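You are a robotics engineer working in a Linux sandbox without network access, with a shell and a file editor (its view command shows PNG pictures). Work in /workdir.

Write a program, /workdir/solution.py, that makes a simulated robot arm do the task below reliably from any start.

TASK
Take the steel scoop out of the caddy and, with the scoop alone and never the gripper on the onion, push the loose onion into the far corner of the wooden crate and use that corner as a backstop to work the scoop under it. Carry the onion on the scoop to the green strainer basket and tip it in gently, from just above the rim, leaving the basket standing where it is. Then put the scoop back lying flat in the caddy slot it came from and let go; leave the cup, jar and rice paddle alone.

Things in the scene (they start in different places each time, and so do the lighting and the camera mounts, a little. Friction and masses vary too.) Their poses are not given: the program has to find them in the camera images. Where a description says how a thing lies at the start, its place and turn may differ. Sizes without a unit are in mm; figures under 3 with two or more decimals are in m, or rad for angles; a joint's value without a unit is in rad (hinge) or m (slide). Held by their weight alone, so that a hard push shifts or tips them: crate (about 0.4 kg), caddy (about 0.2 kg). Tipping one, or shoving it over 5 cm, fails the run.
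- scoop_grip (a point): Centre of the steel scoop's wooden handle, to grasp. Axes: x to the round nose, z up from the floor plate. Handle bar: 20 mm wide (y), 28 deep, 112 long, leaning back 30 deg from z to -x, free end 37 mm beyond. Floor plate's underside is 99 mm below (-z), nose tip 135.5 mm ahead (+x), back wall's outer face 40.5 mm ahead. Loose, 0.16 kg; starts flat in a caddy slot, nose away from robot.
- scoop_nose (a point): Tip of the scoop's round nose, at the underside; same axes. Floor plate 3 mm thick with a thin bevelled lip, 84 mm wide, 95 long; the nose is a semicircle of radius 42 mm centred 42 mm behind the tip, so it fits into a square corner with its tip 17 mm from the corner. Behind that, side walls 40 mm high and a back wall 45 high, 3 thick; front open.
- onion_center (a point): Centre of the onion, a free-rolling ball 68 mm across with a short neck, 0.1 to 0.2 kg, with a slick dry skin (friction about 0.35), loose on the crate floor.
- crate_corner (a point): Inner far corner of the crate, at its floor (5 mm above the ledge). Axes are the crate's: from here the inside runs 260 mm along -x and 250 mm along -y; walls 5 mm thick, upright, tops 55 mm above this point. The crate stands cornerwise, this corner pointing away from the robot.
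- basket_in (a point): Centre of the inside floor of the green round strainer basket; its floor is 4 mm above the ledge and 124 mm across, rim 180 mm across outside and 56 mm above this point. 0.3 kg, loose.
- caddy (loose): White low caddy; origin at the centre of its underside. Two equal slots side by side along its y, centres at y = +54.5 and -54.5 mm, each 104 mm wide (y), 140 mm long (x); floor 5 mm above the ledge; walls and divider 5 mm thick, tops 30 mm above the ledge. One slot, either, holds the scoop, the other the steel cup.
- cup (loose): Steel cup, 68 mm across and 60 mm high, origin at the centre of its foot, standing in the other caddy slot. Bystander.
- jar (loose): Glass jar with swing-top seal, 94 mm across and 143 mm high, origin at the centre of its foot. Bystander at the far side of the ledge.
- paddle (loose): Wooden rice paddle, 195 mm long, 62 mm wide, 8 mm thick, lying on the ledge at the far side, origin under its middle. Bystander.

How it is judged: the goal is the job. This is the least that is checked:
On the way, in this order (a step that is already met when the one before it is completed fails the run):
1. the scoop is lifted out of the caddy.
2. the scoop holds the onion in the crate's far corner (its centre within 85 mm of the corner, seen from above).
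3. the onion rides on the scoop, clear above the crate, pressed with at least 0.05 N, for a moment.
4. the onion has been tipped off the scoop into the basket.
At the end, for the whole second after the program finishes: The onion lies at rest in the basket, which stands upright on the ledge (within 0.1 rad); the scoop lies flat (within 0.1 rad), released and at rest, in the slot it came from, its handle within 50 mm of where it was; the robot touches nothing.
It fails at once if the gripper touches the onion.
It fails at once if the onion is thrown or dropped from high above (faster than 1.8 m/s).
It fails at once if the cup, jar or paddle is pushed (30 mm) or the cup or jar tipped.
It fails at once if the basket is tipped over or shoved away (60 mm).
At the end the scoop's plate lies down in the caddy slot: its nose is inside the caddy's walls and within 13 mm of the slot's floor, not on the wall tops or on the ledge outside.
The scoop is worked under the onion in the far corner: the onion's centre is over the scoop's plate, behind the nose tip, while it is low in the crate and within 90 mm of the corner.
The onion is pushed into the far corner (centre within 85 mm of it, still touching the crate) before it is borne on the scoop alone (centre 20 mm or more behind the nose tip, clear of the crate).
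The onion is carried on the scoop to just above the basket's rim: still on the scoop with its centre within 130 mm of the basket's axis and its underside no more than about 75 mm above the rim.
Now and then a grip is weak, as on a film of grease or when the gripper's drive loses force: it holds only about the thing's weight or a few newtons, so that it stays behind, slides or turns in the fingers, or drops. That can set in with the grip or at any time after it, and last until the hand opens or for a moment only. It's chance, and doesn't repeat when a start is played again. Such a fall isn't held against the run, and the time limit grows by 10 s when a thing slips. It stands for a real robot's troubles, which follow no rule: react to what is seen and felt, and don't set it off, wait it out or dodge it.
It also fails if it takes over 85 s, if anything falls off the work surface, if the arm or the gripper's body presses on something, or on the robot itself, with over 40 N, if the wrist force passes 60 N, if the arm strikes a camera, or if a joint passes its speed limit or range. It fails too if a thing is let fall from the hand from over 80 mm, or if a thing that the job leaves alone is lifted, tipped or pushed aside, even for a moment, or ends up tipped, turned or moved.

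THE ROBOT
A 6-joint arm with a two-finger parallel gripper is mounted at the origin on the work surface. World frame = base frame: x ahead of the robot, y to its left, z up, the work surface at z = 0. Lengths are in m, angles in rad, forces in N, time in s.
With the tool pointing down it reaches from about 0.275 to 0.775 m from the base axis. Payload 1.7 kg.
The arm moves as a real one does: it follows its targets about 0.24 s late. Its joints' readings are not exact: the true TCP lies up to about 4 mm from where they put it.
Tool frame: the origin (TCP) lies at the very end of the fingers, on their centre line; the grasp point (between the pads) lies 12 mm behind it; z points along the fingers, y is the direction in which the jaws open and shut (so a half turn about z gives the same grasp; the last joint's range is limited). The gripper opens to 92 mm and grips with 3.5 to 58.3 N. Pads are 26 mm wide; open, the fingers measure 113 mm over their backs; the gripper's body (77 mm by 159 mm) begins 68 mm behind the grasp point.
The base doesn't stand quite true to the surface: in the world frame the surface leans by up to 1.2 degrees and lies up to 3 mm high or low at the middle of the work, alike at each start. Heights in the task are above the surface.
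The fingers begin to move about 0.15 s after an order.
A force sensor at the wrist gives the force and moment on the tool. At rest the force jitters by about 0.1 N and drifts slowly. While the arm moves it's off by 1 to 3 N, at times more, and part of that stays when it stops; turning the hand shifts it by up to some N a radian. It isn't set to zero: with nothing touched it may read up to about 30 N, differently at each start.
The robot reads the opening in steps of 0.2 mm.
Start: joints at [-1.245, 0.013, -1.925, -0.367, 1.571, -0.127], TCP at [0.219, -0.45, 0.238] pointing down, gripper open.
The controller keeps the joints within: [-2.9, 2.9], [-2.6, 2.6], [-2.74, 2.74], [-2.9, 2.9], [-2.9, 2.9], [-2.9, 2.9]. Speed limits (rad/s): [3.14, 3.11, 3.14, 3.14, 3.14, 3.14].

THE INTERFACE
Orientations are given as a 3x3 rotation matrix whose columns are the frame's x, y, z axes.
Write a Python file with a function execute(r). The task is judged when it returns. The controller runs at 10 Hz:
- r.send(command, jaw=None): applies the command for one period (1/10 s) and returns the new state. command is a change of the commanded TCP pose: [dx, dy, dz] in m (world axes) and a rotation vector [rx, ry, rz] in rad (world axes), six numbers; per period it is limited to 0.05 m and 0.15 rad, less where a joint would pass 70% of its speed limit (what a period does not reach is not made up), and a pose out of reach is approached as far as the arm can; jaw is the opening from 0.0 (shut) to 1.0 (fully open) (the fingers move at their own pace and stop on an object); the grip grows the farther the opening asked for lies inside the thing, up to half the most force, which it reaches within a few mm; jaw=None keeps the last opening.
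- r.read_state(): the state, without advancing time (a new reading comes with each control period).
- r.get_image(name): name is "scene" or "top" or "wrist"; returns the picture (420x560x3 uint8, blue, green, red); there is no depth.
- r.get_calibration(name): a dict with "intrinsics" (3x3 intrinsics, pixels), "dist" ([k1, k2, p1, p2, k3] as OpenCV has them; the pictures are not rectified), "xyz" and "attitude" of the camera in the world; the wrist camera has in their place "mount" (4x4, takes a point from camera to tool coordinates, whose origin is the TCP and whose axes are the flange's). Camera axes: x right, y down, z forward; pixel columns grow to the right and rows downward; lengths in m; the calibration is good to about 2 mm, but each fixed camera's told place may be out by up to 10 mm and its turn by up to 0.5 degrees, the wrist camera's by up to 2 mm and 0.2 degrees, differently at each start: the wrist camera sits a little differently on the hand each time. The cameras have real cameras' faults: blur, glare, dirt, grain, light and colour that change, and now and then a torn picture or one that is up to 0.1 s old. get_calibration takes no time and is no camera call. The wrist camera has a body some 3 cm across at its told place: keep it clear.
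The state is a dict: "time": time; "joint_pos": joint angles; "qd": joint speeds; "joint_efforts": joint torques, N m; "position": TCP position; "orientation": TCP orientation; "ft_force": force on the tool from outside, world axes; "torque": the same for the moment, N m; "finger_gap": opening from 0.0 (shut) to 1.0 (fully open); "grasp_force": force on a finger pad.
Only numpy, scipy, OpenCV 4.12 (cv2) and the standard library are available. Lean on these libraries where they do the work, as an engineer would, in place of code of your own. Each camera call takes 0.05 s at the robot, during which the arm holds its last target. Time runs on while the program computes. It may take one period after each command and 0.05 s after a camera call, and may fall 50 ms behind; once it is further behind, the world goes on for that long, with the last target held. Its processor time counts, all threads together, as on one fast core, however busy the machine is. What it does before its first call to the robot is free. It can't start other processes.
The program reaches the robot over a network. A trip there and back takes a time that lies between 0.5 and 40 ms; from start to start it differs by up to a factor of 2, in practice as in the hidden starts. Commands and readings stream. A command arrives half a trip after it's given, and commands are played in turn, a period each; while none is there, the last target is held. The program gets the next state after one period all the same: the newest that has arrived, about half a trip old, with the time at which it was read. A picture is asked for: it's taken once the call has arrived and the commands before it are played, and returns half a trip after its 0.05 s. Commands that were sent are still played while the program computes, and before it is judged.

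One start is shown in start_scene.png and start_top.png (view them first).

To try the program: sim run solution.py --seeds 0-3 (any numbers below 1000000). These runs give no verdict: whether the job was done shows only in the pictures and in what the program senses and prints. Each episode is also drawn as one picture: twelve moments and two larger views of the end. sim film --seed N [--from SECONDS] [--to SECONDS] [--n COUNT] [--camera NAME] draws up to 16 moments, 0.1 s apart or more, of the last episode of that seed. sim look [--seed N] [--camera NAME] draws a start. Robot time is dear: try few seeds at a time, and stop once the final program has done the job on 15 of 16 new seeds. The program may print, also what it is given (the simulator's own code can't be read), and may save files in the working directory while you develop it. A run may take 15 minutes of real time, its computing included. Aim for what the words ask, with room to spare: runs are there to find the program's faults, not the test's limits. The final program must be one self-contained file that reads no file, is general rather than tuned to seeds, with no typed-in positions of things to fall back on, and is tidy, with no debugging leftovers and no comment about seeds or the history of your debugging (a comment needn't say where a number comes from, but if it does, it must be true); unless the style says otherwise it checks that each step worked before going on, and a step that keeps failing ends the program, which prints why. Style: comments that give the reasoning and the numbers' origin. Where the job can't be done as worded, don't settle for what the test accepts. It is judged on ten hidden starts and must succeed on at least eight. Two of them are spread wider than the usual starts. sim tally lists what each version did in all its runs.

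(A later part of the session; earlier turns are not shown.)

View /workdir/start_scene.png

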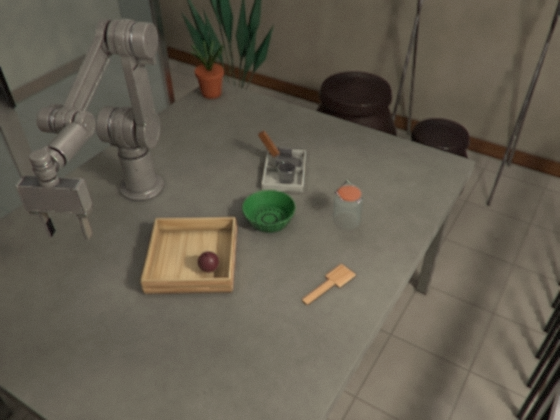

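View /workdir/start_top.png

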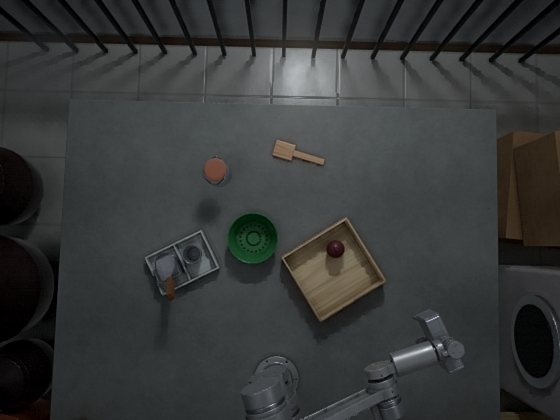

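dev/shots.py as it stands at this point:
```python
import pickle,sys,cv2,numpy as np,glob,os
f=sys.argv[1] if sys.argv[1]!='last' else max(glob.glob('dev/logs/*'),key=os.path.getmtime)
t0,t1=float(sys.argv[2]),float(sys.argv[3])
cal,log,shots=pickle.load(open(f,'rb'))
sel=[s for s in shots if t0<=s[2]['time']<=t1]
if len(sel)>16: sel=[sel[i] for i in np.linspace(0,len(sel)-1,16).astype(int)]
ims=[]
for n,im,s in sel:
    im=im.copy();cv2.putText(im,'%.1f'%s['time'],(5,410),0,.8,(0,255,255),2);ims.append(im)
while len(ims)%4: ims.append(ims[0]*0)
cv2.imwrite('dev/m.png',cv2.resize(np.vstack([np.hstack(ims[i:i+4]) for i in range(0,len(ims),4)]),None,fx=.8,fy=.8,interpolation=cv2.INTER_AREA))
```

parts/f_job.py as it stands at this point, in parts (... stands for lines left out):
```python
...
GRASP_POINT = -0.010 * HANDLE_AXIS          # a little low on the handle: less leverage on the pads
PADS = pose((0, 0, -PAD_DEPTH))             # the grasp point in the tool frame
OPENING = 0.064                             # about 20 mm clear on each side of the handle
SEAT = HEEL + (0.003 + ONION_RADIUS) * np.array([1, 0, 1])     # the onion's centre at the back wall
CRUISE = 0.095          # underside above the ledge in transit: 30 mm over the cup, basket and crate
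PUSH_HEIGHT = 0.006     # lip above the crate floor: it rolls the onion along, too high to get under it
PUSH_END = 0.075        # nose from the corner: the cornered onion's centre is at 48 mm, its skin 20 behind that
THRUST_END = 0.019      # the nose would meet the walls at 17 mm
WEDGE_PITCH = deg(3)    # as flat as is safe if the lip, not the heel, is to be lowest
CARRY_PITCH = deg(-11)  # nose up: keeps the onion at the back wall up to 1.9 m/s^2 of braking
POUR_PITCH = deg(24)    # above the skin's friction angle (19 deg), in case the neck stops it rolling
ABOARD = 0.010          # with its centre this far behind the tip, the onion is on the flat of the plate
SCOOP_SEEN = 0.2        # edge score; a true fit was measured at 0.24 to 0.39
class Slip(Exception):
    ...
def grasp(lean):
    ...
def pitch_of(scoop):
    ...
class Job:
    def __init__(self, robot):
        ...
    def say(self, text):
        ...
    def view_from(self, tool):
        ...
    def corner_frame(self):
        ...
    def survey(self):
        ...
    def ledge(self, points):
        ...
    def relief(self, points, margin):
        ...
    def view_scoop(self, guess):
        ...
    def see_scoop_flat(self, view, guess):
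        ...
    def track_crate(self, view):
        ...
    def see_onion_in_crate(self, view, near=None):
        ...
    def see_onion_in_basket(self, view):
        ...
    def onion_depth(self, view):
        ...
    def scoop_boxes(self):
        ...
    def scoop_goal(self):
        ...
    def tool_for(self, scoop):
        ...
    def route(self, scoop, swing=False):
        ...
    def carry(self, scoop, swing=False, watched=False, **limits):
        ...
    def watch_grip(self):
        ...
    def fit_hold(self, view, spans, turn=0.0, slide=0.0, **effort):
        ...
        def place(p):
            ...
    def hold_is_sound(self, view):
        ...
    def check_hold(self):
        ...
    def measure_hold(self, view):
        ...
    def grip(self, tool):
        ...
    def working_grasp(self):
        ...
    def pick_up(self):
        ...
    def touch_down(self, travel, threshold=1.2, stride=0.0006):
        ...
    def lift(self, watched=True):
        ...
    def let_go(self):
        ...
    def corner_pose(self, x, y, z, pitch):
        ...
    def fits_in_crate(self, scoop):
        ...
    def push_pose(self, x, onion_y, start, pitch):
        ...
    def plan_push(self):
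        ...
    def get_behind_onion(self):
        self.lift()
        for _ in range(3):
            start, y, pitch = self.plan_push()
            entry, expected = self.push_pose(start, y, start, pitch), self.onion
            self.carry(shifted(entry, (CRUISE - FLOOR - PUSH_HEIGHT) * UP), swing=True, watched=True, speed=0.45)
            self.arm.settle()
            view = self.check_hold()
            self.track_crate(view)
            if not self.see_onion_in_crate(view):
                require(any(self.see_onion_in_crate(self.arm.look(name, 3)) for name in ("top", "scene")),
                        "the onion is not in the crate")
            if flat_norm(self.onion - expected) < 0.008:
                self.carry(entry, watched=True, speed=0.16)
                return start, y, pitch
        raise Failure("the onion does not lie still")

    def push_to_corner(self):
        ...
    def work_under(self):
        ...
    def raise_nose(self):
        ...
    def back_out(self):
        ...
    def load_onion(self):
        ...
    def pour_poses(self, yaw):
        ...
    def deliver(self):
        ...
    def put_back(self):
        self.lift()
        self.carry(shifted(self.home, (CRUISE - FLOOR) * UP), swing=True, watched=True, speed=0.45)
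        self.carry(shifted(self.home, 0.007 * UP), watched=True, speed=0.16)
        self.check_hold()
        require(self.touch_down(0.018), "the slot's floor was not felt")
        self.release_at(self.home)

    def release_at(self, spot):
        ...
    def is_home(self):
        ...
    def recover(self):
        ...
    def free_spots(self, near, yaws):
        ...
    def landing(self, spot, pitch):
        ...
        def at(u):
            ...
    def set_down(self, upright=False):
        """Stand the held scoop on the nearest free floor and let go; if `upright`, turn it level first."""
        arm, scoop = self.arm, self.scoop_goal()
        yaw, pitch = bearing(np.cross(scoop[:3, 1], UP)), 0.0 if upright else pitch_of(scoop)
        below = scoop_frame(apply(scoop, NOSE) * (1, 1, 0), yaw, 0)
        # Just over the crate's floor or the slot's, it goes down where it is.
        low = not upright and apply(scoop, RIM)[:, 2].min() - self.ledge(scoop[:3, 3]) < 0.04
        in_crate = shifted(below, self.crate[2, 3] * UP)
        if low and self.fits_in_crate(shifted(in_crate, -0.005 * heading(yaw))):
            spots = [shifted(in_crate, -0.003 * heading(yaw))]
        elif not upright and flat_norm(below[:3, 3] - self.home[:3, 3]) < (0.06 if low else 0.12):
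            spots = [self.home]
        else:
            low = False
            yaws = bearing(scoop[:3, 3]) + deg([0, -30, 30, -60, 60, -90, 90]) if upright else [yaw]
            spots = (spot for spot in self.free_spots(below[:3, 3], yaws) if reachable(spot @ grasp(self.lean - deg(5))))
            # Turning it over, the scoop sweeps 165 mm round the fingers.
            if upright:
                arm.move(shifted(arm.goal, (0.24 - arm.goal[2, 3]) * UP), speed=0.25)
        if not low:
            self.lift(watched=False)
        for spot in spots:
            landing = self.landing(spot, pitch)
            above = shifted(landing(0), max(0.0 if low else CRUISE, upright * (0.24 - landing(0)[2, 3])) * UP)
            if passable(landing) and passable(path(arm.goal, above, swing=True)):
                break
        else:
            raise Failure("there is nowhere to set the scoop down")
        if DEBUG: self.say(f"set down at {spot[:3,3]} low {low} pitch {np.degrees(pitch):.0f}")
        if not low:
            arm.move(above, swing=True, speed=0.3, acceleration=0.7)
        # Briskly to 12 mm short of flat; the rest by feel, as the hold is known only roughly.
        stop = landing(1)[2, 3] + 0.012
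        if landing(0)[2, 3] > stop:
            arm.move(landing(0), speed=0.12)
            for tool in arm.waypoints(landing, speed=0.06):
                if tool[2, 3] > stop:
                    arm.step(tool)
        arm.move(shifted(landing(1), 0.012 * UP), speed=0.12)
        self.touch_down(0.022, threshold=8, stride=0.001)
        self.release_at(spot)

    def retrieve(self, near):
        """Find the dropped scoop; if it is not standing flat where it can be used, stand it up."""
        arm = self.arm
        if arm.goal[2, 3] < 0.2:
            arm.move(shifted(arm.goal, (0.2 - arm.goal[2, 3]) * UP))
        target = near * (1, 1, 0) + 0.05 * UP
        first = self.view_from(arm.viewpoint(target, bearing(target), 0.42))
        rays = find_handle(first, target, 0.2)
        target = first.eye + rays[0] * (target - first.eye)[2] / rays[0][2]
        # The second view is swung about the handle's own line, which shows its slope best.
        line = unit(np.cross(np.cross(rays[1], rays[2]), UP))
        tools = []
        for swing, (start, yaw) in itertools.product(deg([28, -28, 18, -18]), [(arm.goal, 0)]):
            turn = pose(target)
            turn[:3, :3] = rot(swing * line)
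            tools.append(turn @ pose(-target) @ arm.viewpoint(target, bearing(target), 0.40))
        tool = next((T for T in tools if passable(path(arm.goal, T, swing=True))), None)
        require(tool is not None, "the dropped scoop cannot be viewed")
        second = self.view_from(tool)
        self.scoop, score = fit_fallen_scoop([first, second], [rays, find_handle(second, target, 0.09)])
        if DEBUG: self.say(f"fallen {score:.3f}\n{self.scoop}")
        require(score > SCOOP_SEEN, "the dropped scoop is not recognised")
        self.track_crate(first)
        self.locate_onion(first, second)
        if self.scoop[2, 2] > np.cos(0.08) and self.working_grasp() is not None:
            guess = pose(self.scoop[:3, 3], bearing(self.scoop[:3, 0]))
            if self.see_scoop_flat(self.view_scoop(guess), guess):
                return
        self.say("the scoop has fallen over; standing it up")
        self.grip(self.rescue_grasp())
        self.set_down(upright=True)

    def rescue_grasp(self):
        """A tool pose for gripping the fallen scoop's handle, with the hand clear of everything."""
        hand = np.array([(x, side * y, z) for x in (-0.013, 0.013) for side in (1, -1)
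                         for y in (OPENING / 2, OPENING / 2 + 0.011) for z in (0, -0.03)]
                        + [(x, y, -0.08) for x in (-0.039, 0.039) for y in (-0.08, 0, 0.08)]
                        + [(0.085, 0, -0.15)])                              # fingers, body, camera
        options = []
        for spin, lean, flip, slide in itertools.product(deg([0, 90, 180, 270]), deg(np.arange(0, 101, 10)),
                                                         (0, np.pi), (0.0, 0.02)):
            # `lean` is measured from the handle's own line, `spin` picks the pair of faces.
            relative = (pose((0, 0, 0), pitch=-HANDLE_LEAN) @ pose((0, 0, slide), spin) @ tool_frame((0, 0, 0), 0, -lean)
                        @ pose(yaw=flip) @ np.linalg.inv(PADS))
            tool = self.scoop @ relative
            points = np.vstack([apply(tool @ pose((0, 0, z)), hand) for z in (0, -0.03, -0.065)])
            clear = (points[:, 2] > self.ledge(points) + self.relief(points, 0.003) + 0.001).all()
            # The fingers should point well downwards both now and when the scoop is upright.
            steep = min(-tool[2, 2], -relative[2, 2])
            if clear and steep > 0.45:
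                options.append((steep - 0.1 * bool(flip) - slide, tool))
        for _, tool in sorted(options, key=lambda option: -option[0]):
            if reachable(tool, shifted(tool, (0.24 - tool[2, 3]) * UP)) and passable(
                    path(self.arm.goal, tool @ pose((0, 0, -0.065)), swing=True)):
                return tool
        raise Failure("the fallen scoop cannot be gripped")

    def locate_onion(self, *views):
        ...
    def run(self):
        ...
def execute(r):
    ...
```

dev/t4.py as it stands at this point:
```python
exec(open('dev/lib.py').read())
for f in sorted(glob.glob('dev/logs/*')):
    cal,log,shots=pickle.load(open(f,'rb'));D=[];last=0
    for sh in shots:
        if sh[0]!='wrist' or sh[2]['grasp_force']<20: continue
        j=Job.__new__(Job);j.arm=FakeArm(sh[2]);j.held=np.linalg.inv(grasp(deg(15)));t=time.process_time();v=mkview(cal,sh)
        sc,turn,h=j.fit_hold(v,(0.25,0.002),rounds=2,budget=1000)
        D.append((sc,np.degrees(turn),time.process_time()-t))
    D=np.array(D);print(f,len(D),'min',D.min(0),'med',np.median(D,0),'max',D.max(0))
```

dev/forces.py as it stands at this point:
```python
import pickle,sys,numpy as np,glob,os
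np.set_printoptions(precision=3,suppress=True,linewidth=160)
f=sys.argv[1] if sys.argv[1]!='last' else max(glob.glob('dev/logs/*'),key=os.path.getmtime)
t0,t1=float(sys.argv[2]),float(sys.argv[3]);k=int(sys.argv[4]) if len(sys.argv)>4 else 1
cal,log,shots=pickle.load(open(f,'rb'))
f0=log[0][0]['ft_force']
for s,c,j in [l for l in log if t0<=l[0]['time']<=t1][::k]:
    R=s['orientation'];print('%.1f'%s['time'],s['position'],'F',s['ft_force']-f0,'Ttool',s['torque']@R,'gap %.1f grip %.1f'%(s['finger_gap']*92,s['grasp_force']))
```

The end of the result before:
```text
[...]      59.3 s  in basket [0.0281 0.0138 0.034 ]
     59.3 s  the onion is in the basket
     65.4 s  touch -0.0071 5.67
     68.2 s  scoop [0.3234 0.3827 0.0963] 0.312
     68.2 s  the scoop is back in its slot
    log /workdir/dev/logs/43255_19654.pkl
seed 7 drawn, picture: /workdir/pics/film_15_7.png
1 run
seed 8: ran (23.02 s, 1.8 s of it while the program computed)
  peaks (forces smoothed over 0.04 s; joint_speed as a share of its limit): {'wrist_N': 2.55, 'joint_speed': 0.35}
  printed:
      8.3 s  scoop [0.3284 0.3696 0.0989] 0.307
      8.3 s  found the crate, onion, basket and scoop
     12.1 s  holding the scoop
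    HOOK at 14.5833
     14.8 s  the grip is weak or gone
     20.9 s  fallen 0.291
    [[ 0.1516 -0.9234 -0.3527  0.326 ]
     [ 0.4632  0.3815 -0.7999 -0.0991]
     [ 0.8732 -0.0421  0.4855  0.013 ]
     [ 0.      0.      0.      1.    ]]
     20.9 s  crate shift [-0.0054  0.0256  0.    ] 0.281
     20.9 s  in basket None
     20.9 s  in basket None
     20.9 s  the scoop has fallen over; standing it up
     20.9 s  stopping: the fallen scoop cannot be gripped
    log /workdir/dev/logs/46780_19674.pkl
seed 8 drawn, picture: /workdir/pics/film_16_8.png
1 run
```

```bash
cd /workdir; python3 dev/shots.py last 13 30; python3 dev/forces.py dev/logs/43255_19654.pkl 30.5 34
```

View /workdir/dev/m.png

View /workdir/pics/film_15_7.png

```text
30.5 [0.261 0.249 0.127] F [ 0.704 -1.054 -1.196] Ttool [-0.016  0.833  0.047] gap 20.0 grip 29.0
30.6 [0.26  0.249 0.118] F [ 1.324  0.742 -1.413] Ttool [-0.015  0.848  0.055] gap 20.0 grip 29.0
30.7 [0.26  0.249 0.112] F [-0.531 -0.355 -1.357] Ttool [-0.022  0.857  0.051] gap 20.0 grip 29.0
30.8 [0.26  0.249 0.107] F [ 0.027 -0.839 -1.208] Ttool [-0.038  0.842  0.047] gap 20.0 grip 29.0
30.9 [0.261 0.249 0.104] F [ 0.7   -0.608 -2.002] Ttool [-0.007  0.86   0.045] gap 20.0 grip 29.0
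31.0 [0.261 0.249 0.102] F [ 0.232 -0.251 -1.746] Ttool [-0.017  0.843  0.034] gap 20.0 grip 29.0
31.1 [0.261 0.249 0.101] F [ 0.131 -0.378 -1.479] Ttool [-0.02   0.843  0.046] gap 20.0 grip 29.0
31.2 [0.261 0.249 0.101] F [ 0.099 -0.327 -1.652] Ttool [-0.019  0.845  0.043] gap 20.0 grip 29.0
31.3 [0.261 0.249 0.101] F [ 0.177 -0.341 -1.576] Ttool [-0.017  0.853  0.04 ] gap 20.0 grip 29.0
31.4 [0.261 0.249 0.101] F [ 0.051 -0.296 -1.48 ] Ttool [-0.011  0.847  0.044] gap 20.0 grip 29.0
31.5 [0.261 0.249 0.101] F [ 0.261 -0.249 -1.764] Ttool [-0.038  0.84   0.035] gap 20.0 grip 29.0
31.6 [0.261 0.249 0.1  ] F [ 0.037 -0.592 -1.319] Ttool [-0.01   0.829  0.042] gap 20.0 grip 29.0
31.7 [0.261 0.249 0.1  ] F [ 0.047 -0.159 -1.552] Ttool [0.001 0.839 0.049] gap 20.0 grip 29.0
31.8 [0.261 0.249 0.099] F [ 0.     0.038 -1.731] Ttool [-0.03   0.842  0.017] gap 20.0 grip 29.0
31.9 [0.261 0.249 0.098] F [ 0.12   0.133 -1.406] Ttool [-0.002  0.837  0.05 ] gap 20.0 grip 29.0
32.0 [0.261 0.249 0.097] F [-0.061 -0.197 -1.451] Ttool [-0.009  0.833  0.036] gap 20.0 grip 29.0
32.1 [0.261 0.249 0.096] F [ 0.113 -0.128 -1.189] Ttool [-0.009  0.836  0.042] gap 20.0 grip 29.0
32.2 [0.261 0.249 0.095] F [-0.014 -0.179 -1.559] Ttool [-0.011  0.836  0.041] gap 20.0 grip 29.0
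32.3 [0.261 0.249 0.094] F [-0.327  0.001 -1.617] Ttool [-0.021  0.854  0.026] gap 20.0 grip 29.0
32.4 [0.261 0.249 0.093] F [ 0.227 -0.185 -1.552] Ttool [-0.012  0.825  0.03 ] gap 20.0 grip 29.0
32.5 [0.261 0.249 0.092] F [-0.325  0.299 -2.035] Ttool [-0.018  0.844  0.031] gap 20.0 grip 29.0
32.6 [0.261 0.249 0.091] F [-0.337 -0.345 -1.496] Ttool [-0.022  0.835  0.049] gap 20.0 grip 29.0
32.7 [0.261 0.249 0.09 ] F [-2.282  1.338  9.896] Ttool [-0.305 -1.084  0.501] gap 20.0 grip 29.2
32.8 [0.262 0.25  0.09 ] F [-4.469  1.173 17.567] Ttool [-0.684 -2.356  0.692] gap 20.0 grip 29.3
32.9 [0.262 0.25  0.09 ] F [-4.719  1.111 19.012] Ttool [-0.729 -2.499  0.714] gap 20.0 grip 29.3
33.0 [0.262 0.25  0.09 ] F [-4.422  1.216 18.956] Ttool [-0.671 -2.443  0.705] gap 20.0 grip 29.3
33.1 [0.262 0.25  0.09 ] F [-2.438  1.544 17.436] Ttool [-0.311 -2.045  0.62 ] gap 20.0 grip 29.2
33.2 [0.261 0.249 0.09 ] F [ 0.325 -0.64   0.381] Ttool [-0.029  0.678  0.052] gap 24.4 grip 0.0
33.3 [0.261 0.249 0.09 ] F [ 0.386 -0.354 -0.313] Ttool [-0.001  0.685  0.039] gap 46.8 grip 0.0
33.4 [0.261 0.249 0.09 ] F [ 0.436 -0.341 -0.15 ] Ttool [-0.007  0.683  0.025] gap 61.8 grip 0.0
33.5 [0.261 0.249 0.09 ] F [ 0.293 -0.238 -0.131] Ttool [-0.019  0.682  0.037] gap 63.7 grip 0.0
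33.6 [0.261 0.249 0.09 ] F [ 0.033 -0.117 -0.194] Ttool [-0.012  0.663  0.05 ] gap 63.9 grip 0.0
33.7 [0.26  0.248 0.09 ] F [-0.24  -0.227 -0.604] Ttool [-0.016  0.682  0.044] gap 63.9 grip 0.0
33.8 [0.262 0.245 0.093] F [-0.813  0.26   0.899] Ttool [-0.021  0.677  0.048] gap 63.9 grip 0.0
33.9 [0.269 0.238 0.098] F [-0.571  1.126 -2.374] Ttool [-0.022  0.672  0.042] gap 63.9 grip 0.0
```

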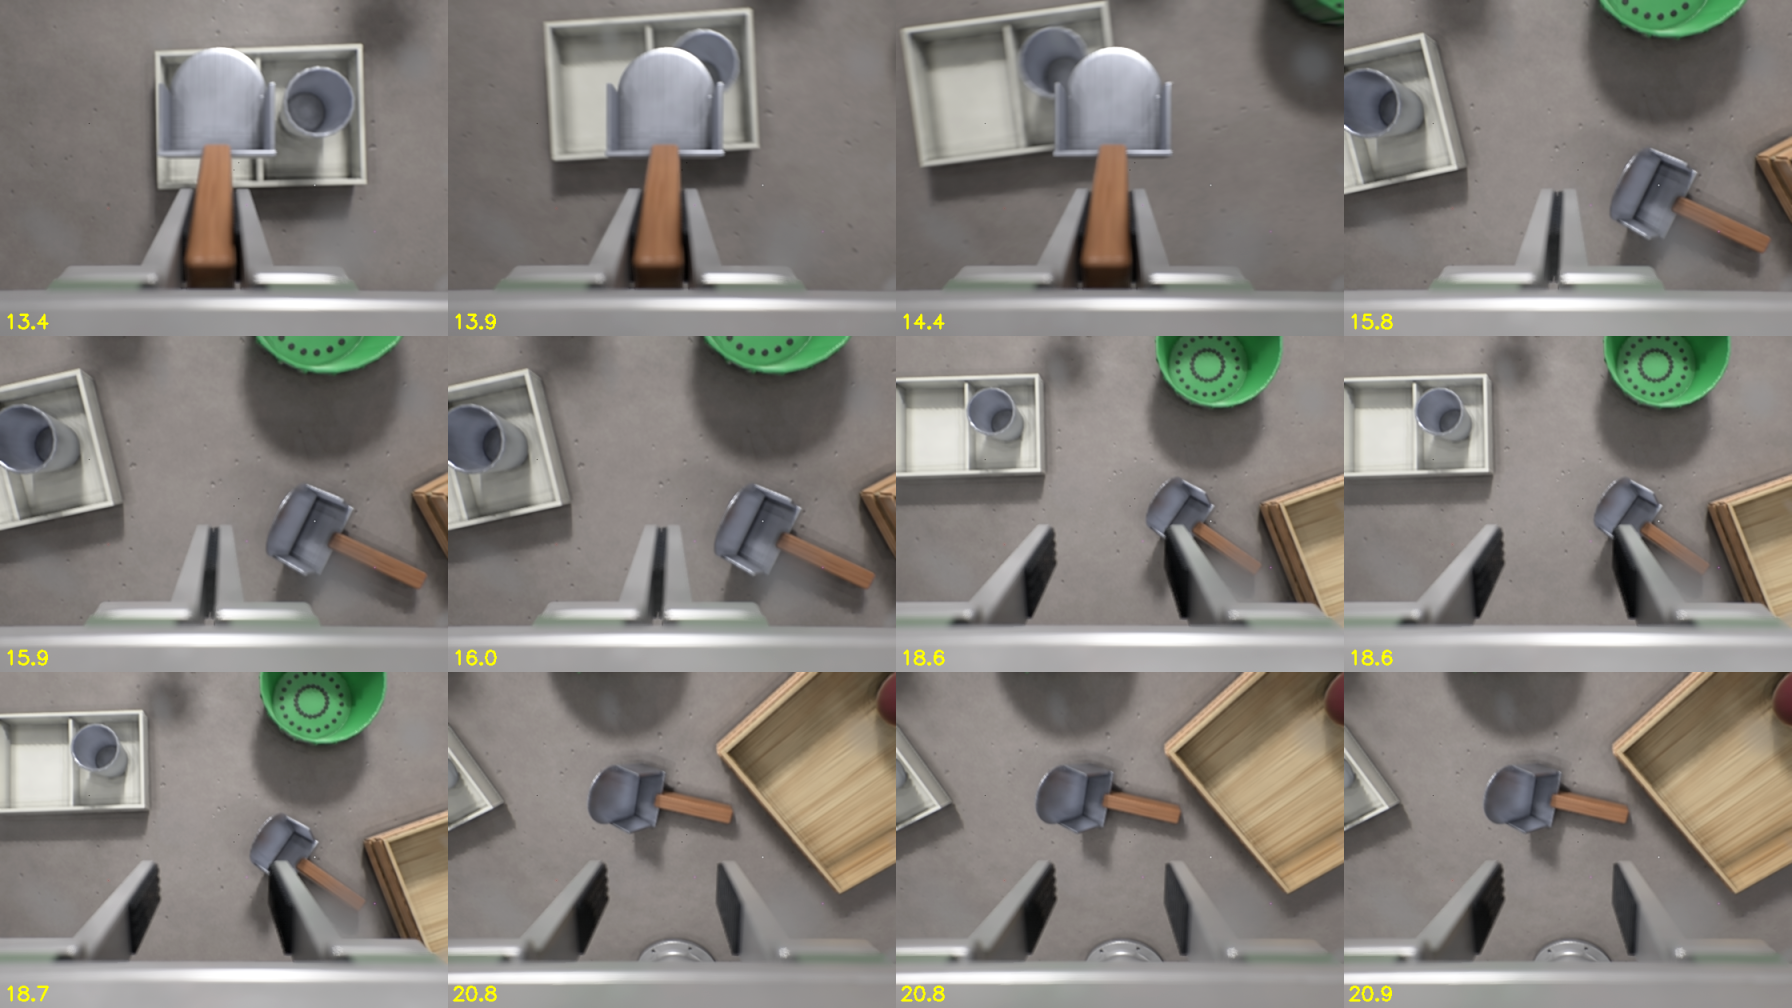

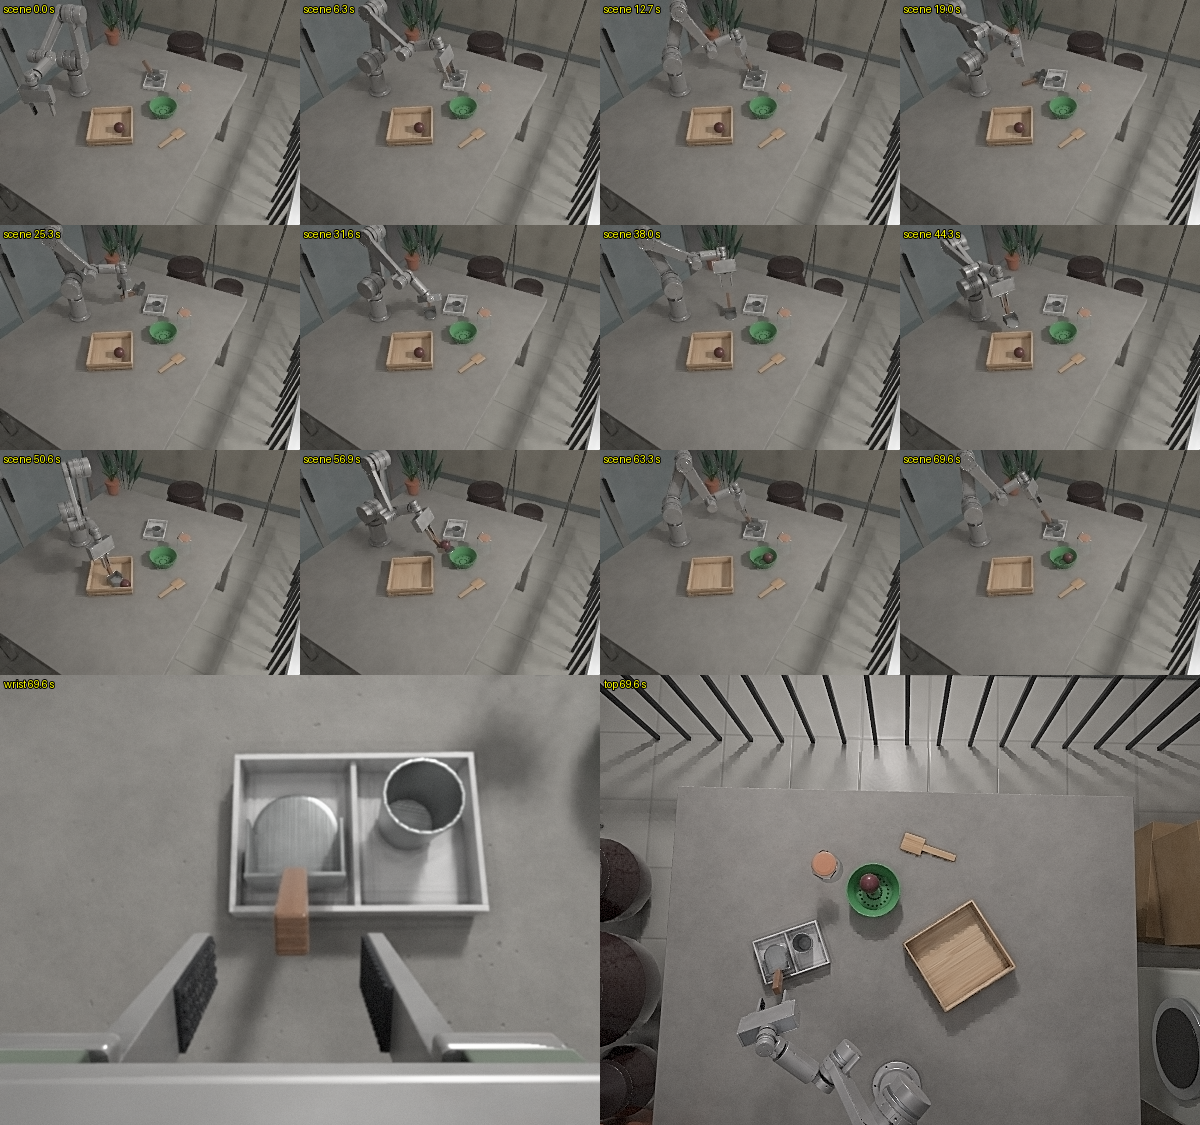

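```bash
cd /workdir; python3 - <<'E'
p='parts/f_job.py'; s=open(p).read()
s=s.replace("        self.track_crate(first)\n","")
a=s.index("        options = []\n"); b=s.index("        for _, tool in sorted(options")
s=s[:a]+'''        hand = np.vstack([hand - (0, 0, back) for back in (0, 0.03, 0.065)])    # on its way in
        options = []
        # `spin` picks the pair of faces, `lean` is measured from the handle's own line, `flip`
        # puts the camera on the other side, and a `shallow` grip keeps the fingertips off the floor.
        for spin, lean, flip, slide, shallow in itertools.product(
                deg([0, 90, 180, 270]), deg(np.arange(0, 101, 10)), (0, np.pi), (0, -0.02, 0.02), (0, 0.006)):
            relative = (pose(pitch=-HANDLE_LEAN) @ pose((0, 0, slide), spin) @ tool_frame((0, 0, 0), 0, -lean)
                        @ pose((0, 0, PAD_DEPTH - shallow), flip))
            tool = self.scoop @ relative
            # The fingers should point well downwards, both now and when the scoop is upright.
            steep = min(-tool[2, 2], -relative[2, 2])
            points = apply(tool, hand)
            if steep > 0.45 and (points[:, 2] > self.ledge(points) + self.relief(points, 0.003) + 0.002).all():
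                options.append((steep - 0.1 * bool(flip) - 2 * abs(slide) - 10 * shallow, tool))
'''+s[b:]
s=s.replace("self.touch_down(0.022, threshold=8, stride=0.001)","self.touch_down(0.022, threshold=3 if upright else 6, stride=0.001)")
s=s.replace('''        tools = []
        for swing, (start, yaw) in itertools.product(deg([28, -28, 18, -18]), [(arm.goal, 0)]):
            turn = pose(target)
            turn[:3, :3] = rot(swing * line)
            tools.append(turn @ pose(-target) @ arm.viewpoint(target, bearing(target), 0.40))
''','''        overhead, tools = arm.viewpoint(target, bearing(target), 0.40), []
        for swing in deg([28, -28, 18, -18]):
            turn = pose(target)
            turn[:3, :3] = rot(swing * line)
            tools.append(turn @ pose(-target) @ overhead)
''')
s=s.replace("swing=True, watched=True, speed=0.45","swing=True, watched=True")
open(p,'w').write(s)
E
cat > dev/fake.py <<'E'
exec(open('dev/lib.py').read())
import sys,collections
cal=pickle.load(open(sorted(glob.glob('dev/logs/*'))[0],'rb'))[0]
class R:
    def __init__(s):
        s.T=tool_frame((.219,-.45,.238),deg(-64),0);s.t=0;s.jaw=1;s.q=joints(s.T);s.maxqd=0;s.bad=0
    def read_state(s): return dict(time=s.t,position=s.T[:3,3].copy(),orientation=s.T[:3,:3].copy(),qd=np.zeros(6),ft_force=np.zeros(3),finger_gap=max(s.jaw,.217),grasp_force=29)
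    def send(s,c,jaw=None):
        s.T[:3,3]+=c[:3];s.T[:3,:3]=rot(c[3:])@s.T[:3,:3];s.t+=.1
        if jaw is not None:s.jaw=jaw
        q=joints(s.T,0)
        if q is None or np.linalg.norm(c[:3])>.05 or np.linalg.norm(c[3:])>.15: s.bad+=1
        else: s.maxqd=max(s.maxqd,np.abs(q-s.q).max()*10);s.q=q
        return s.read_state()
    def get_calibration(s,n): return cal[n]
Arm.look=lambda s,*a,**k:None
class FJ(Job):
    def say(s,t): s.last=t
    def check_hold(s): return None
    def track_crate(s,v): return 0
    def see_scoop_flat(s,v,g): s.scoop=g;return True
    def see_onion_in_crate(s,v,near=None):
        if s.held is not None:
            C=s.corner_frame();n=apply(np.linalg.inv(C)@s.scoop_goal(),NOSE);o=apply(np.linalg.inv(C),s.onion)
            if n[2]<.02 and o[0]<n[0]+.02: x=n[0]+.02;m=max(-x-.048,0);s.onion=apply(C,(x,np.clip(o[1],-m,m),.034))
        return True
    def see_onion_in_basket(s,v):
        if s.held is not None and pitch_of(s.scoop_goal())>.3 and s.loaded: s.delivered=True;s.onion=s.basket
        return s.delivered
    def onion_depth(s,v): return .05
    def touch_down(s,t,**k): s.arm.step(shifted(s.arm.goal,-.006*UP));return True
def scene(rng):
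    while 1:
        b=rng.uniform(-50,-15);cc=rng.uniform(.385,.62)*heading(deg(b));crate=pose(cc+FLOOR*UP,deg(b+rng.uniform(-20,20)-45))@pose(-CRATE_MIDDLE)
        b=rng.uniform(20,52);caddy=pose(rng.uniform(.48,.76)*heading(deg(b)),deg(b+rng.uniform(-40,10)))
        basket=rng.uniform(.40,.75)*heading(deg(rng.uniform(-12,22)))+.004*UP
        if flat_norm(basket-cc)>.25 and flat_norm(basket-caddy[:3,3])>.19: break
    onion=apply(crate@pose(yaw=np.pi/4),(rng.uniform(-.175,-.09),rng.uniform(-.04,.04),.034))
    return crate,caddy,basket,onion,rng.choice([-1,1])
def setup(seed):
    global overview,fit
    rng=np.random.default_rng(seed);crate,caddy,basket,onion,slot=scene(rng)
    overview=lambda v:(crate,pose(basket),caddy,slot,np.zeros((0,2)))
    fit=lambda v,o,place,sp,*a,**k:(place(np.zeros(len(sp))),.3)
    r=R();j=FJ(r);j.onion=onion;j.last='';j.desc='crate r %.3f onion %s basket r %.3f caddy r %.3f'%(flat_norm(apply(crate,CRATE_MIDDLE)),apply(np.linalg.inv(crate@pose(yaw=np.pi/4)),onion)[:2],flat_norm(basket),flat_norm(caddy[:3,3]))
    return rng,r,j
import traceback
def where(): return [f.name for f in traceback.extract_tb(sys.exc_info()[2])][2:]
if sys.argv[1]=='nom':
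    T=[];L=[]
    for seed in range(int(sys.argv[2])):
        rng,r,j=setup(seed)
        try: j.run();T.append(r.t);L.append(round(np.degrees(j.lean)))
        except Failure as e: print(seed,e,where(),j.desc)
        if r.bad or r.maxqd>2.1: print(seed,'bad',r.bad,r.maxqd,j.desc)
    print(len(T),np.percentile(T,[0,50,100]),collections.Counter(L))
else:
    res=collections.Counter()
    for seed in range(int(sys.argv[2])):
        rng,r,j=setup(seed)
        try: j.survey()
        except Failure: continue
        kind=['back','side','flat','hang'][seed%4]
        for _ in range(100):
            p=rng.uniform(.3,.6)*heading(rng.uniform(-.7,.8));yaw=bearing(p)+rng.normal(0,.3 if kind=='hang' else .8)
            S=pose(p,yaw,deg(-60) if kind=='back' else 0,rng.choice([-1,1])*np.pi/2 if kind=='side' else 0)
            P=apply(S,SCOOP.points);h=j.relief(P,.003)
            if np.ptp(h)==0 and h[0]<.01:break
        S=shifted(S,(h[0]-P[:,2].min())*UP)
        t0=r.t
        try:
            if kind=='hang':
                j.pick_up();j.lift();u=rng.uniform(.1,.9);st,y,pi=j.plan_push()
                j.arm.move(j.route(shifted(j.push_pose(st,y,st,pi),.084*UP),True)(u),swing=True)
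                j.held=PADS@pose((0,0,.01),pitch=-rng.uniform(.1,.7))@np.linalg.inv(PADS)@j.held;t0=r.t;j.set_down()
            else:
                find_handle=lambda v,n,s:[unit(apply(S,t*HANDLE_AXIS)-v.eye) for t in(0,-.02,.02)]
                fit_fallen_scoop=lambda *a:(S,.3)
                Arm.look=lambda s,*a,**k:type('V',(),dict(eye=apply(s.goal,cal['wrist']['mount'][:3,3])))
                j.retrieve(S[:3,3])
            j.pick_up();dt=r.t-t0;j.load_onion();j.deliver();j.put_back()
            res[kind,'ok']+=1;res[kind,'t']+=dt
            if r.bad or r.maxqd>2.1: print(seed,kind,'bad',r.bad,r.maxqd)
        except Failure as e: res[kind,str(e)+str(where())]+=1
    for k in sorted(res):print(k,res[k])
E
export OMP_NUM_THREADS=1; python3 dev/fake.py nom 300 > dev/o1.txt & python3 dev/fake.py rec 240; wait; cat dev/o1.txt
```

```text
15 hang bad 0 2.141212564323971
21 side bad 0 2.9770220620920185
25 side bad 0 2.1859354807755293
26 flat bad 0 2.1493445311030035
49 side bad 0 2.464394831538723
59 hang bad 0 2.346265387571864
63 hang bad 0 2.182483925154912
67 hang bad 0 2.4226022471923514
71 hang bad 0 2.2027836110287646
82 flat bad 0 3.588601562348699
92 back bad 0 2.253000644037493
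97 side bad 0 2.6931238769347776
107 hang bad 0 2.521879078682616
108 back bad 0 2.34185469971
111 hang bad 0 2.3650455462321185
119 hang bad 0 2.146297029637224
127 hang bad 0 3.103561564835149
136 back bad 0 2.358112470067224
143 hang bad 0 2.495838597671425
145 side bad 0 2.4044164899573683
147 hang bad 0 2.991484057463323
168 back bad 0 2.2483688174965044
178 flat bad 0 2.3155348129617703
187 hang bad 0 2.2846182900638845
192 back bad 0 2.1377311192492288
198 flat bad 0 2.769472234278172
200 back bad 0 2.2269273181208527
202 flat bad 0 3.269622822433196
224 back bad 0 2.9076582642943105
227 hang bad 0 2.59866489961579
230 flat bad 0 2.526641898135149
231 hang bad 0 2.117173074164991
('back', "a move would leave the arm's safe reach['set_down', 'release_at', 'let_go', 'move', 'waypoints', 'require']") 3
('back', 'ok') 36
('back', 't') 725.6000000000032
('back', "the fallen scoop cannot be gripped['rescue_grasp']") 16
('back', "the scoop is out of reach['set_down', 'release_at', 'view_scoop', 'require']") 5
('flat', "a move would leave the arm's safe reach['carry', 'waypoints', 'require']") 2
('flat', "a move would leave the arm's safe reach['grip', 'move', 'waypoints', 'require']") 1
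('flat', 'ok') 55
('flat', 't') 592.0999999999998
('flat', "the scoop is out of reach['view_scoop', 'require']") 1
('flat', "there is no room to get the scoop behind the onion['push_to_corner', 'get_behind_onion', 'plan_push']") 1
('hang', "a move would leave the arm's safe reach['carry', 'waypoints', 'require']") 1
('hang', 'ok') 59
('hang', 't') 633.9000000000036
('side', "a move would leave the arm's safe reach['carry', 'waypoints', 'require']") 1
('side', "a move would leave the arm's safe reach['set_down', 'release_at', 'let_go', 'move', 'waypoints', 'require']") 3
('side', 'ok') 33
('side', 't') 702.0000000000039
('side', "the fallen scoop cannot be gripped['rescue_grasp']") 22
('side', "the scoop is out of reach['set_down', 'release_at', 'view_scoop', 'require']") 1
15 bad 0 2.141212564323969 crate r 0.577 onion [-0.1362  0.0381] basket r 0.652 caddy r 0.640
20 a move would leave the arm's safe reach ['deliver', 'carry', 'waypoints', 'require'] crate r 0.493 onion [-0.116  -0.0041] basket r 0.435 caddy r 0.595
21 bad 0 2.977022062092023 crate r 0.544 onion [-0.1562 -0.0252] basket r 0.699 caddy r 0.758
25 bad 0 2.1859354807755205 crate r 0.385 onion [-0.1647 -0.0219] basket r 0.747 caddy r 0.481
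29 bad 0 2.204852992582238 crate r 0.504 onion [-0.173  -0.0209] basket r 0.538 caddy r 0.516
36 a move would leave the arm's safe reach ['deliver', 'carry', 'waypoints', 'require'] crate r 0.418 onion [-0.1581 -0.0013] basket r 0.476 caddy r 0.664
37 bad 0 2.469876889567113 crate r 0.540 onion [-0.1594 -0.0313] basket r 0.743 caddy r 0.569
44 a move would leave the arm's safe reach ['deliver', 'carry', 'waypoints', 'require'] crate r 0.446 onion [-0.1174  0.0093] basket r 0.457 caddy r 0.525
49 bad 0 2.4643948315387165 crate r 0.524 onion [-0.1317 -0.0311] basket r 0.672 caddy r 0.664
57 bad 0 2.5101186284433386 crate r 0.464 onion [-0.169  -0.0199] basket r 0.592 caddy r 0.746
59 bad 0 2.3994569626857523 crate r 0.605 onion [-0.1543 -0.0312] basket r 0.681 caddy r 0.511
63 bad 0 2.2222509293492 crate r 0.618 onion [-0.1398  0.0392] basket r 0.529 caddy r 0.536
64 there is no room to get the scoop behind the onion ['load_onion', 'push_to_corner', 'get_behind_onion', 'plan_push'] crate r 0.508 onion [-0.1622 -0.0373] basket r 0.745 caddy r 0.720
65 there is no room to get the scoop behind the onion ['load_onion', 'push_to_corner', 'get_behind_onion', 'plan_push'] crate r 0.507 onion [-0.1627 -0.0391] basket r 0.498 caddy r 0.744
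67 bad 0 2.66544005709197 crate r 0.415 onion [-0.1675  0.033 ] basket r 0.508 caddy r 0.647
71 bad 0 2.20278361102876 crate r 0.509 onion [-0.1247 -0.0369] basket r 0.583 caddy r 0.537
81 bad 0 3.6848866968884786 crate r 0.435 onion [-0.1514 -0.0364] basket r 0.563 caddy r 0.604
82 bad 0 3.5886015623487078 crate r 0.461 onion [-0.1717 -0.0188] basket r 0.451 caddy r 0.595
88 bad 0 2.748812334487709 crate r 0.550 onion [-0.1575 -0.0352] basket r 0.460 caddy r 0.665
92 bad 0 2.253000644037495 crate r 0.392 onion [-0.1521 -0.0201] basket r 0.674 caddy r 0.704
97 bad 0 2.6931238769347754 crate r 0.449 onion [-0.1665  0.0162] basket r 0.437 caddy r 0.500
103 a move would leave the arm's safe reach ['deliver', 'carry', 'waypoints', 'require'] crate r 0.438 onion [-0.1154 -0.0049] basket r 0.501 caddy r 0.720
107 bad 0 2.6807074260844588 crate r 0.497 onion [-0.1608  0.0253] basket r 0.545 caddy r 0.618
108 bad 0 2.3418546997100065 crate r 0.530 onion [-0.1456 -0.0222] basket r 0.750 caddy r 0.595
111 bad 0 2.655939596437802 crate r 0.425 onion [-0.154  -0.0242] basket r 0.679 caddy r 0.695
113 bad 0 3.1971699689071786 crate r 0.420 onion [-0.1712  0.0167] basket r 0.574 caddy r 0.609
119 bad 0 2.1845891454368873 crate r 0.615 onion [-0.1642 -0.0256] basket r 0.614 caddy r 0.535
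121 there is no room to get the scoop behind the onion ['load_onion', 'push_to_corner', 'get_behind_onion', 'plan_push'] crate r 0.455 onion [-0.1568 -0.0376] basket r 0.556 caddy r 0.646
125 bad 0 2.203422551226406 crate r 0.385 onion [-0.1394 -0.0376] basket r 0.409 caddy r 0.551
127 bad 0 3.4277173917439185 crate r 0.434 onion [-0.1522 -0.0362] basket r 0.736 caddy r 0.569
130 a move would leave the arm's safe reach ['deliver', 'carry', 'waypoints', 'require'] crate r 0.403 onion [-0.1142 -0.04  ] basket r 0.403 caddy r 0.691
136 bad 0 2.3581124700672262 crate r 0.402 onion [-0.1601  0.0247] basket r 0.731 caddy r 0.714
140 bad 0 2.871961442908264 crate r 0.615 onion [-0.1672 -0.0283] basket r 0.596 caddy r 0.489
143 bad 0 2.545591771046829 crate r 0.615 onion [-0.1368 -0.03  ] basket r 0.535 caddy r 0.678
145 bad 0 2.404416489957373 crate r 0.448 onion [-0.1526  0.0328] basket r 0.495 caddy r 0.727
146 there is no room to get the scoop behind the onion ['load_onion', 'push_to_corner', 'get_behind_onion', 'plan_push'] crate r 0.474 onion [-0.1679 -0.0341] basket r 0.439 caddy r 0.733
147 bad 0 2.9914840574633117 crate r 0.569 onion [-0.141  -0.0334] basket r 0.435 caddy r 0.697
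154 a move would leave the arm's safe reach ['deliver', 'carry', 'waypoints', 'require'] crate r 0.437 onion [-0.1117 -0.0212] basket r 0.400 caddy r 0.719
156 bad 0 3.098416694278736 crate r 0.386 onion [-0.1564 -0.0332] basket r 0.726 caddy r 0.552
164 there is no room to get the scoop behind the onion ['load_onion', 'push_to_corner', 'get_behind_onion', 'plan_push'] crate r 0.469 onion [-0.1663 -0.0344] basket r 0.587 caddy r 0.529
168 bad 0 2.2483688174965044 crate r 0.394 onion [-0.1663 -0.006 ] basket r 0.432 caddy r 0.649
170 bad 0 2.7959684336236723 crate r 0.414 onion [-0.1256 -0.0242] basket r 0.685 caddy r 0.506
172 bad 0 2.7901135756603535 crate r 0.602 onion [-0.1613  0.028 ] basket r 0.548 caddy r 0.613
178 bad 0 2.3155348129617725 crate r 0.396 onion [-0.1645 -0.0205] basket r 0.681 caddy r 0.558
187 bad 0 2.460413829381176 crate r 0.467 onion [-0.133  -0.0364] basket r 0.639 caddy r 0.719
189 there is no room to get the scoop behind the onion ['load_onion', 'push_to_corner', 'get_behind_onion', 'plan_push'] crate r 0.612 onion [-0.1699 -0.0306] basket r 0.628 caddy r 0.734
192 bad 0 2.1377311192492288 crate r 0.527 onion [-0.1642 -0.0177] basket r 0.494 caddy r 0.750
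198 bad 0 2.830132337274099 crate r 0.605 onion [-0.1407 -0.0358] basket r 0.588 caddy r 0.660
200 bad 0 2.314026997002425 crate r 0.541 onion [-0.1698 -0.0104] basket r 0.584 caddy r 0.641
201 a move would leave the arm's safe reach ['deliver', 'carry', 'waypoints', 'require'] crate r 0.435 onion [-0.1476  0.0058] basket r 0.466 caddy r 0.705
202 bad 0 3.269622822433198 crate r 0.489 onion [-0.1569  0.0332] basket r 0.597 caddy r 0.564
208 bad 0 3.2780393684921494 crate r 0.545 onion [-0.1519 -0.0281] basket r 0.697 caddy r 0.739
218 bad 0 2.185427818291763 crate r 0.485 onion [-0.1619  0.0185] basket r 0.637 caddy r 0.582
221 there is no room to get the scoop behind the onion ['load_onion', 'push_to_corner', 'get_behind_onion', 'plan_push'] crate r 0.538 onion [-0.1714 -0.0354] basket r 0.570 caddy r 0.561
224 bad 0 2.907658264294304 crate r 0.445 onion [-0.1453 -0.0254] basket r 0.490 caddy r 0.702
227 bad 0 2.5986648996157813 crate r 0.500 onion [-0.1644 -0.0257] basket r 0.419 caddy r 0.719
230 bad 0 2.526641898135158 crate r 0.506 onion [-0.1469  0.032 ] basket r 0.746 caddy r 0.592
231 bad 0 2.1171730741649863 crate r 0.429 onion [-0.1527  0.0287] basket r 0.718 caddy r 0.538
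245 bad 0 2.734155533325846 crate r 0.495 onion [-0.155 -0.025] basket r 0.698 caddy r 0.616
246 bad 0 2.4450654852058484 crate r 0.460 onion [-0.164  -0.0262] basket r 0.694 caddy r 0.695
247 bad 0 2.1591770041827507 crate r 0.559 onion [-0.1745 -0.0095] basket r 0.579 caddy r 0.600
250 bad 0 2.240595972424362 crate r 0.404 onion [-0.1709 -0.0018] basket r 0.594 caddy r 0.521
254 a move would leave the arm's safe reach ['deliver', 'carry', 'waypoints', 'require'] crate r 0.399 onion [-0.1136  0.0279] basket r 0.423 caddy r 0.693
256 there is no room to get the scoop behind the onion ['load_onion', 'push_to_corner', 'get_behind_onion', 'plan_push'] crate r 0.533 onion [-0.1635 -0.0362] basket r 0.616 caddy r 0.538
259 bad 0 2.3795752869723863 crate r 0.511 onion [-0.1294 -0.0374] basket r 0.441 caddy r 0.567
262 bad 0 2.3843462140847738 crate r 0.524 onion [-0.1375 -0.0361] basket r 0.517 caddy r 0.726
263 a move would leave the arm's safe reach ['deliver', 'carry', 'waypoints', 'require'] crate r 0.413 onion [-0.0978 -0.0112] basket r 0.542 caddy r 0.570
264 bad 0 2.6222336087537346 crate r 0.582 onion [-0.1711 -0.0166] basket r 0.412 caddy r 0.657
267 a move would leave the arm's safe reach ['deliver', 'carry', 'waypoints', 'require'] crate r 0.421 onion [-0.1137 -0.0135] basket r 0.440 caddy r 0.643
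270 there is no room to get the scoop behind the onion ['load_onion', 'push_to_corner', 'get_behind_onion', 'plan_push'] crate r 0.582 onion [-0.1678 -0.0288] basket r 0.662 caddy r 0.518
274 there is no room to get the scoop behind the onion ['load_onion', 'push_to_corner', 'get_behind_onion', 'plan_push'] crate r 0.554 onion [-0.1748 -0.0311] basket r 0.731 caddy r 0.667
275 a move would leave the arm's safe reach ['deliver', 'carry', 'waypoints', 'require'] crate r 0.461 onion [-0.14    0.0184] basket r 0.469 caddy r 0.679
277 bad 0 2.8708089043682117 crate r 0.565 onion [-0.1405 -0.0359] basket r 0.673 caddy r 0.566
279 bad 0 2.2615247980150563 crate r 0.586 onion [-0.149  -0.0388] basket r 0.550 caddy r 0.533
282 bad 0 3.0785878172651704 crate r 0.439 onion [-0.1652 -0.025 ] basket r 0.429 caddy r 0.638
285 there is no room to get the scoop behind the onion ['load_onion', 'push_to_corner', 'get_behind_onion', 'plan_push'] crate r 0.556 onion [-0.1653 -0.0311] basket r 0.559 caddy r 0.530
287 bad 0 2.467271825794486 crate r 0.553 onion [-0.1743 -0.0212] basket r 0.546 caddy r 0.701
290 bad 0 2.2102824562196366 crate r 0.535 onion [-0.1522  0.031 ] basket r 0.655 caddy r 0.749
292 bad 0 2.78097617355471 crate r 0.552 onion [-0.1622 -0.0261] basket r 0.650 caddy r 0.551
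278 [24.8 28.9 34.6] Counter({15: 241, 5: 18, 0: 12, 10: 7})
```

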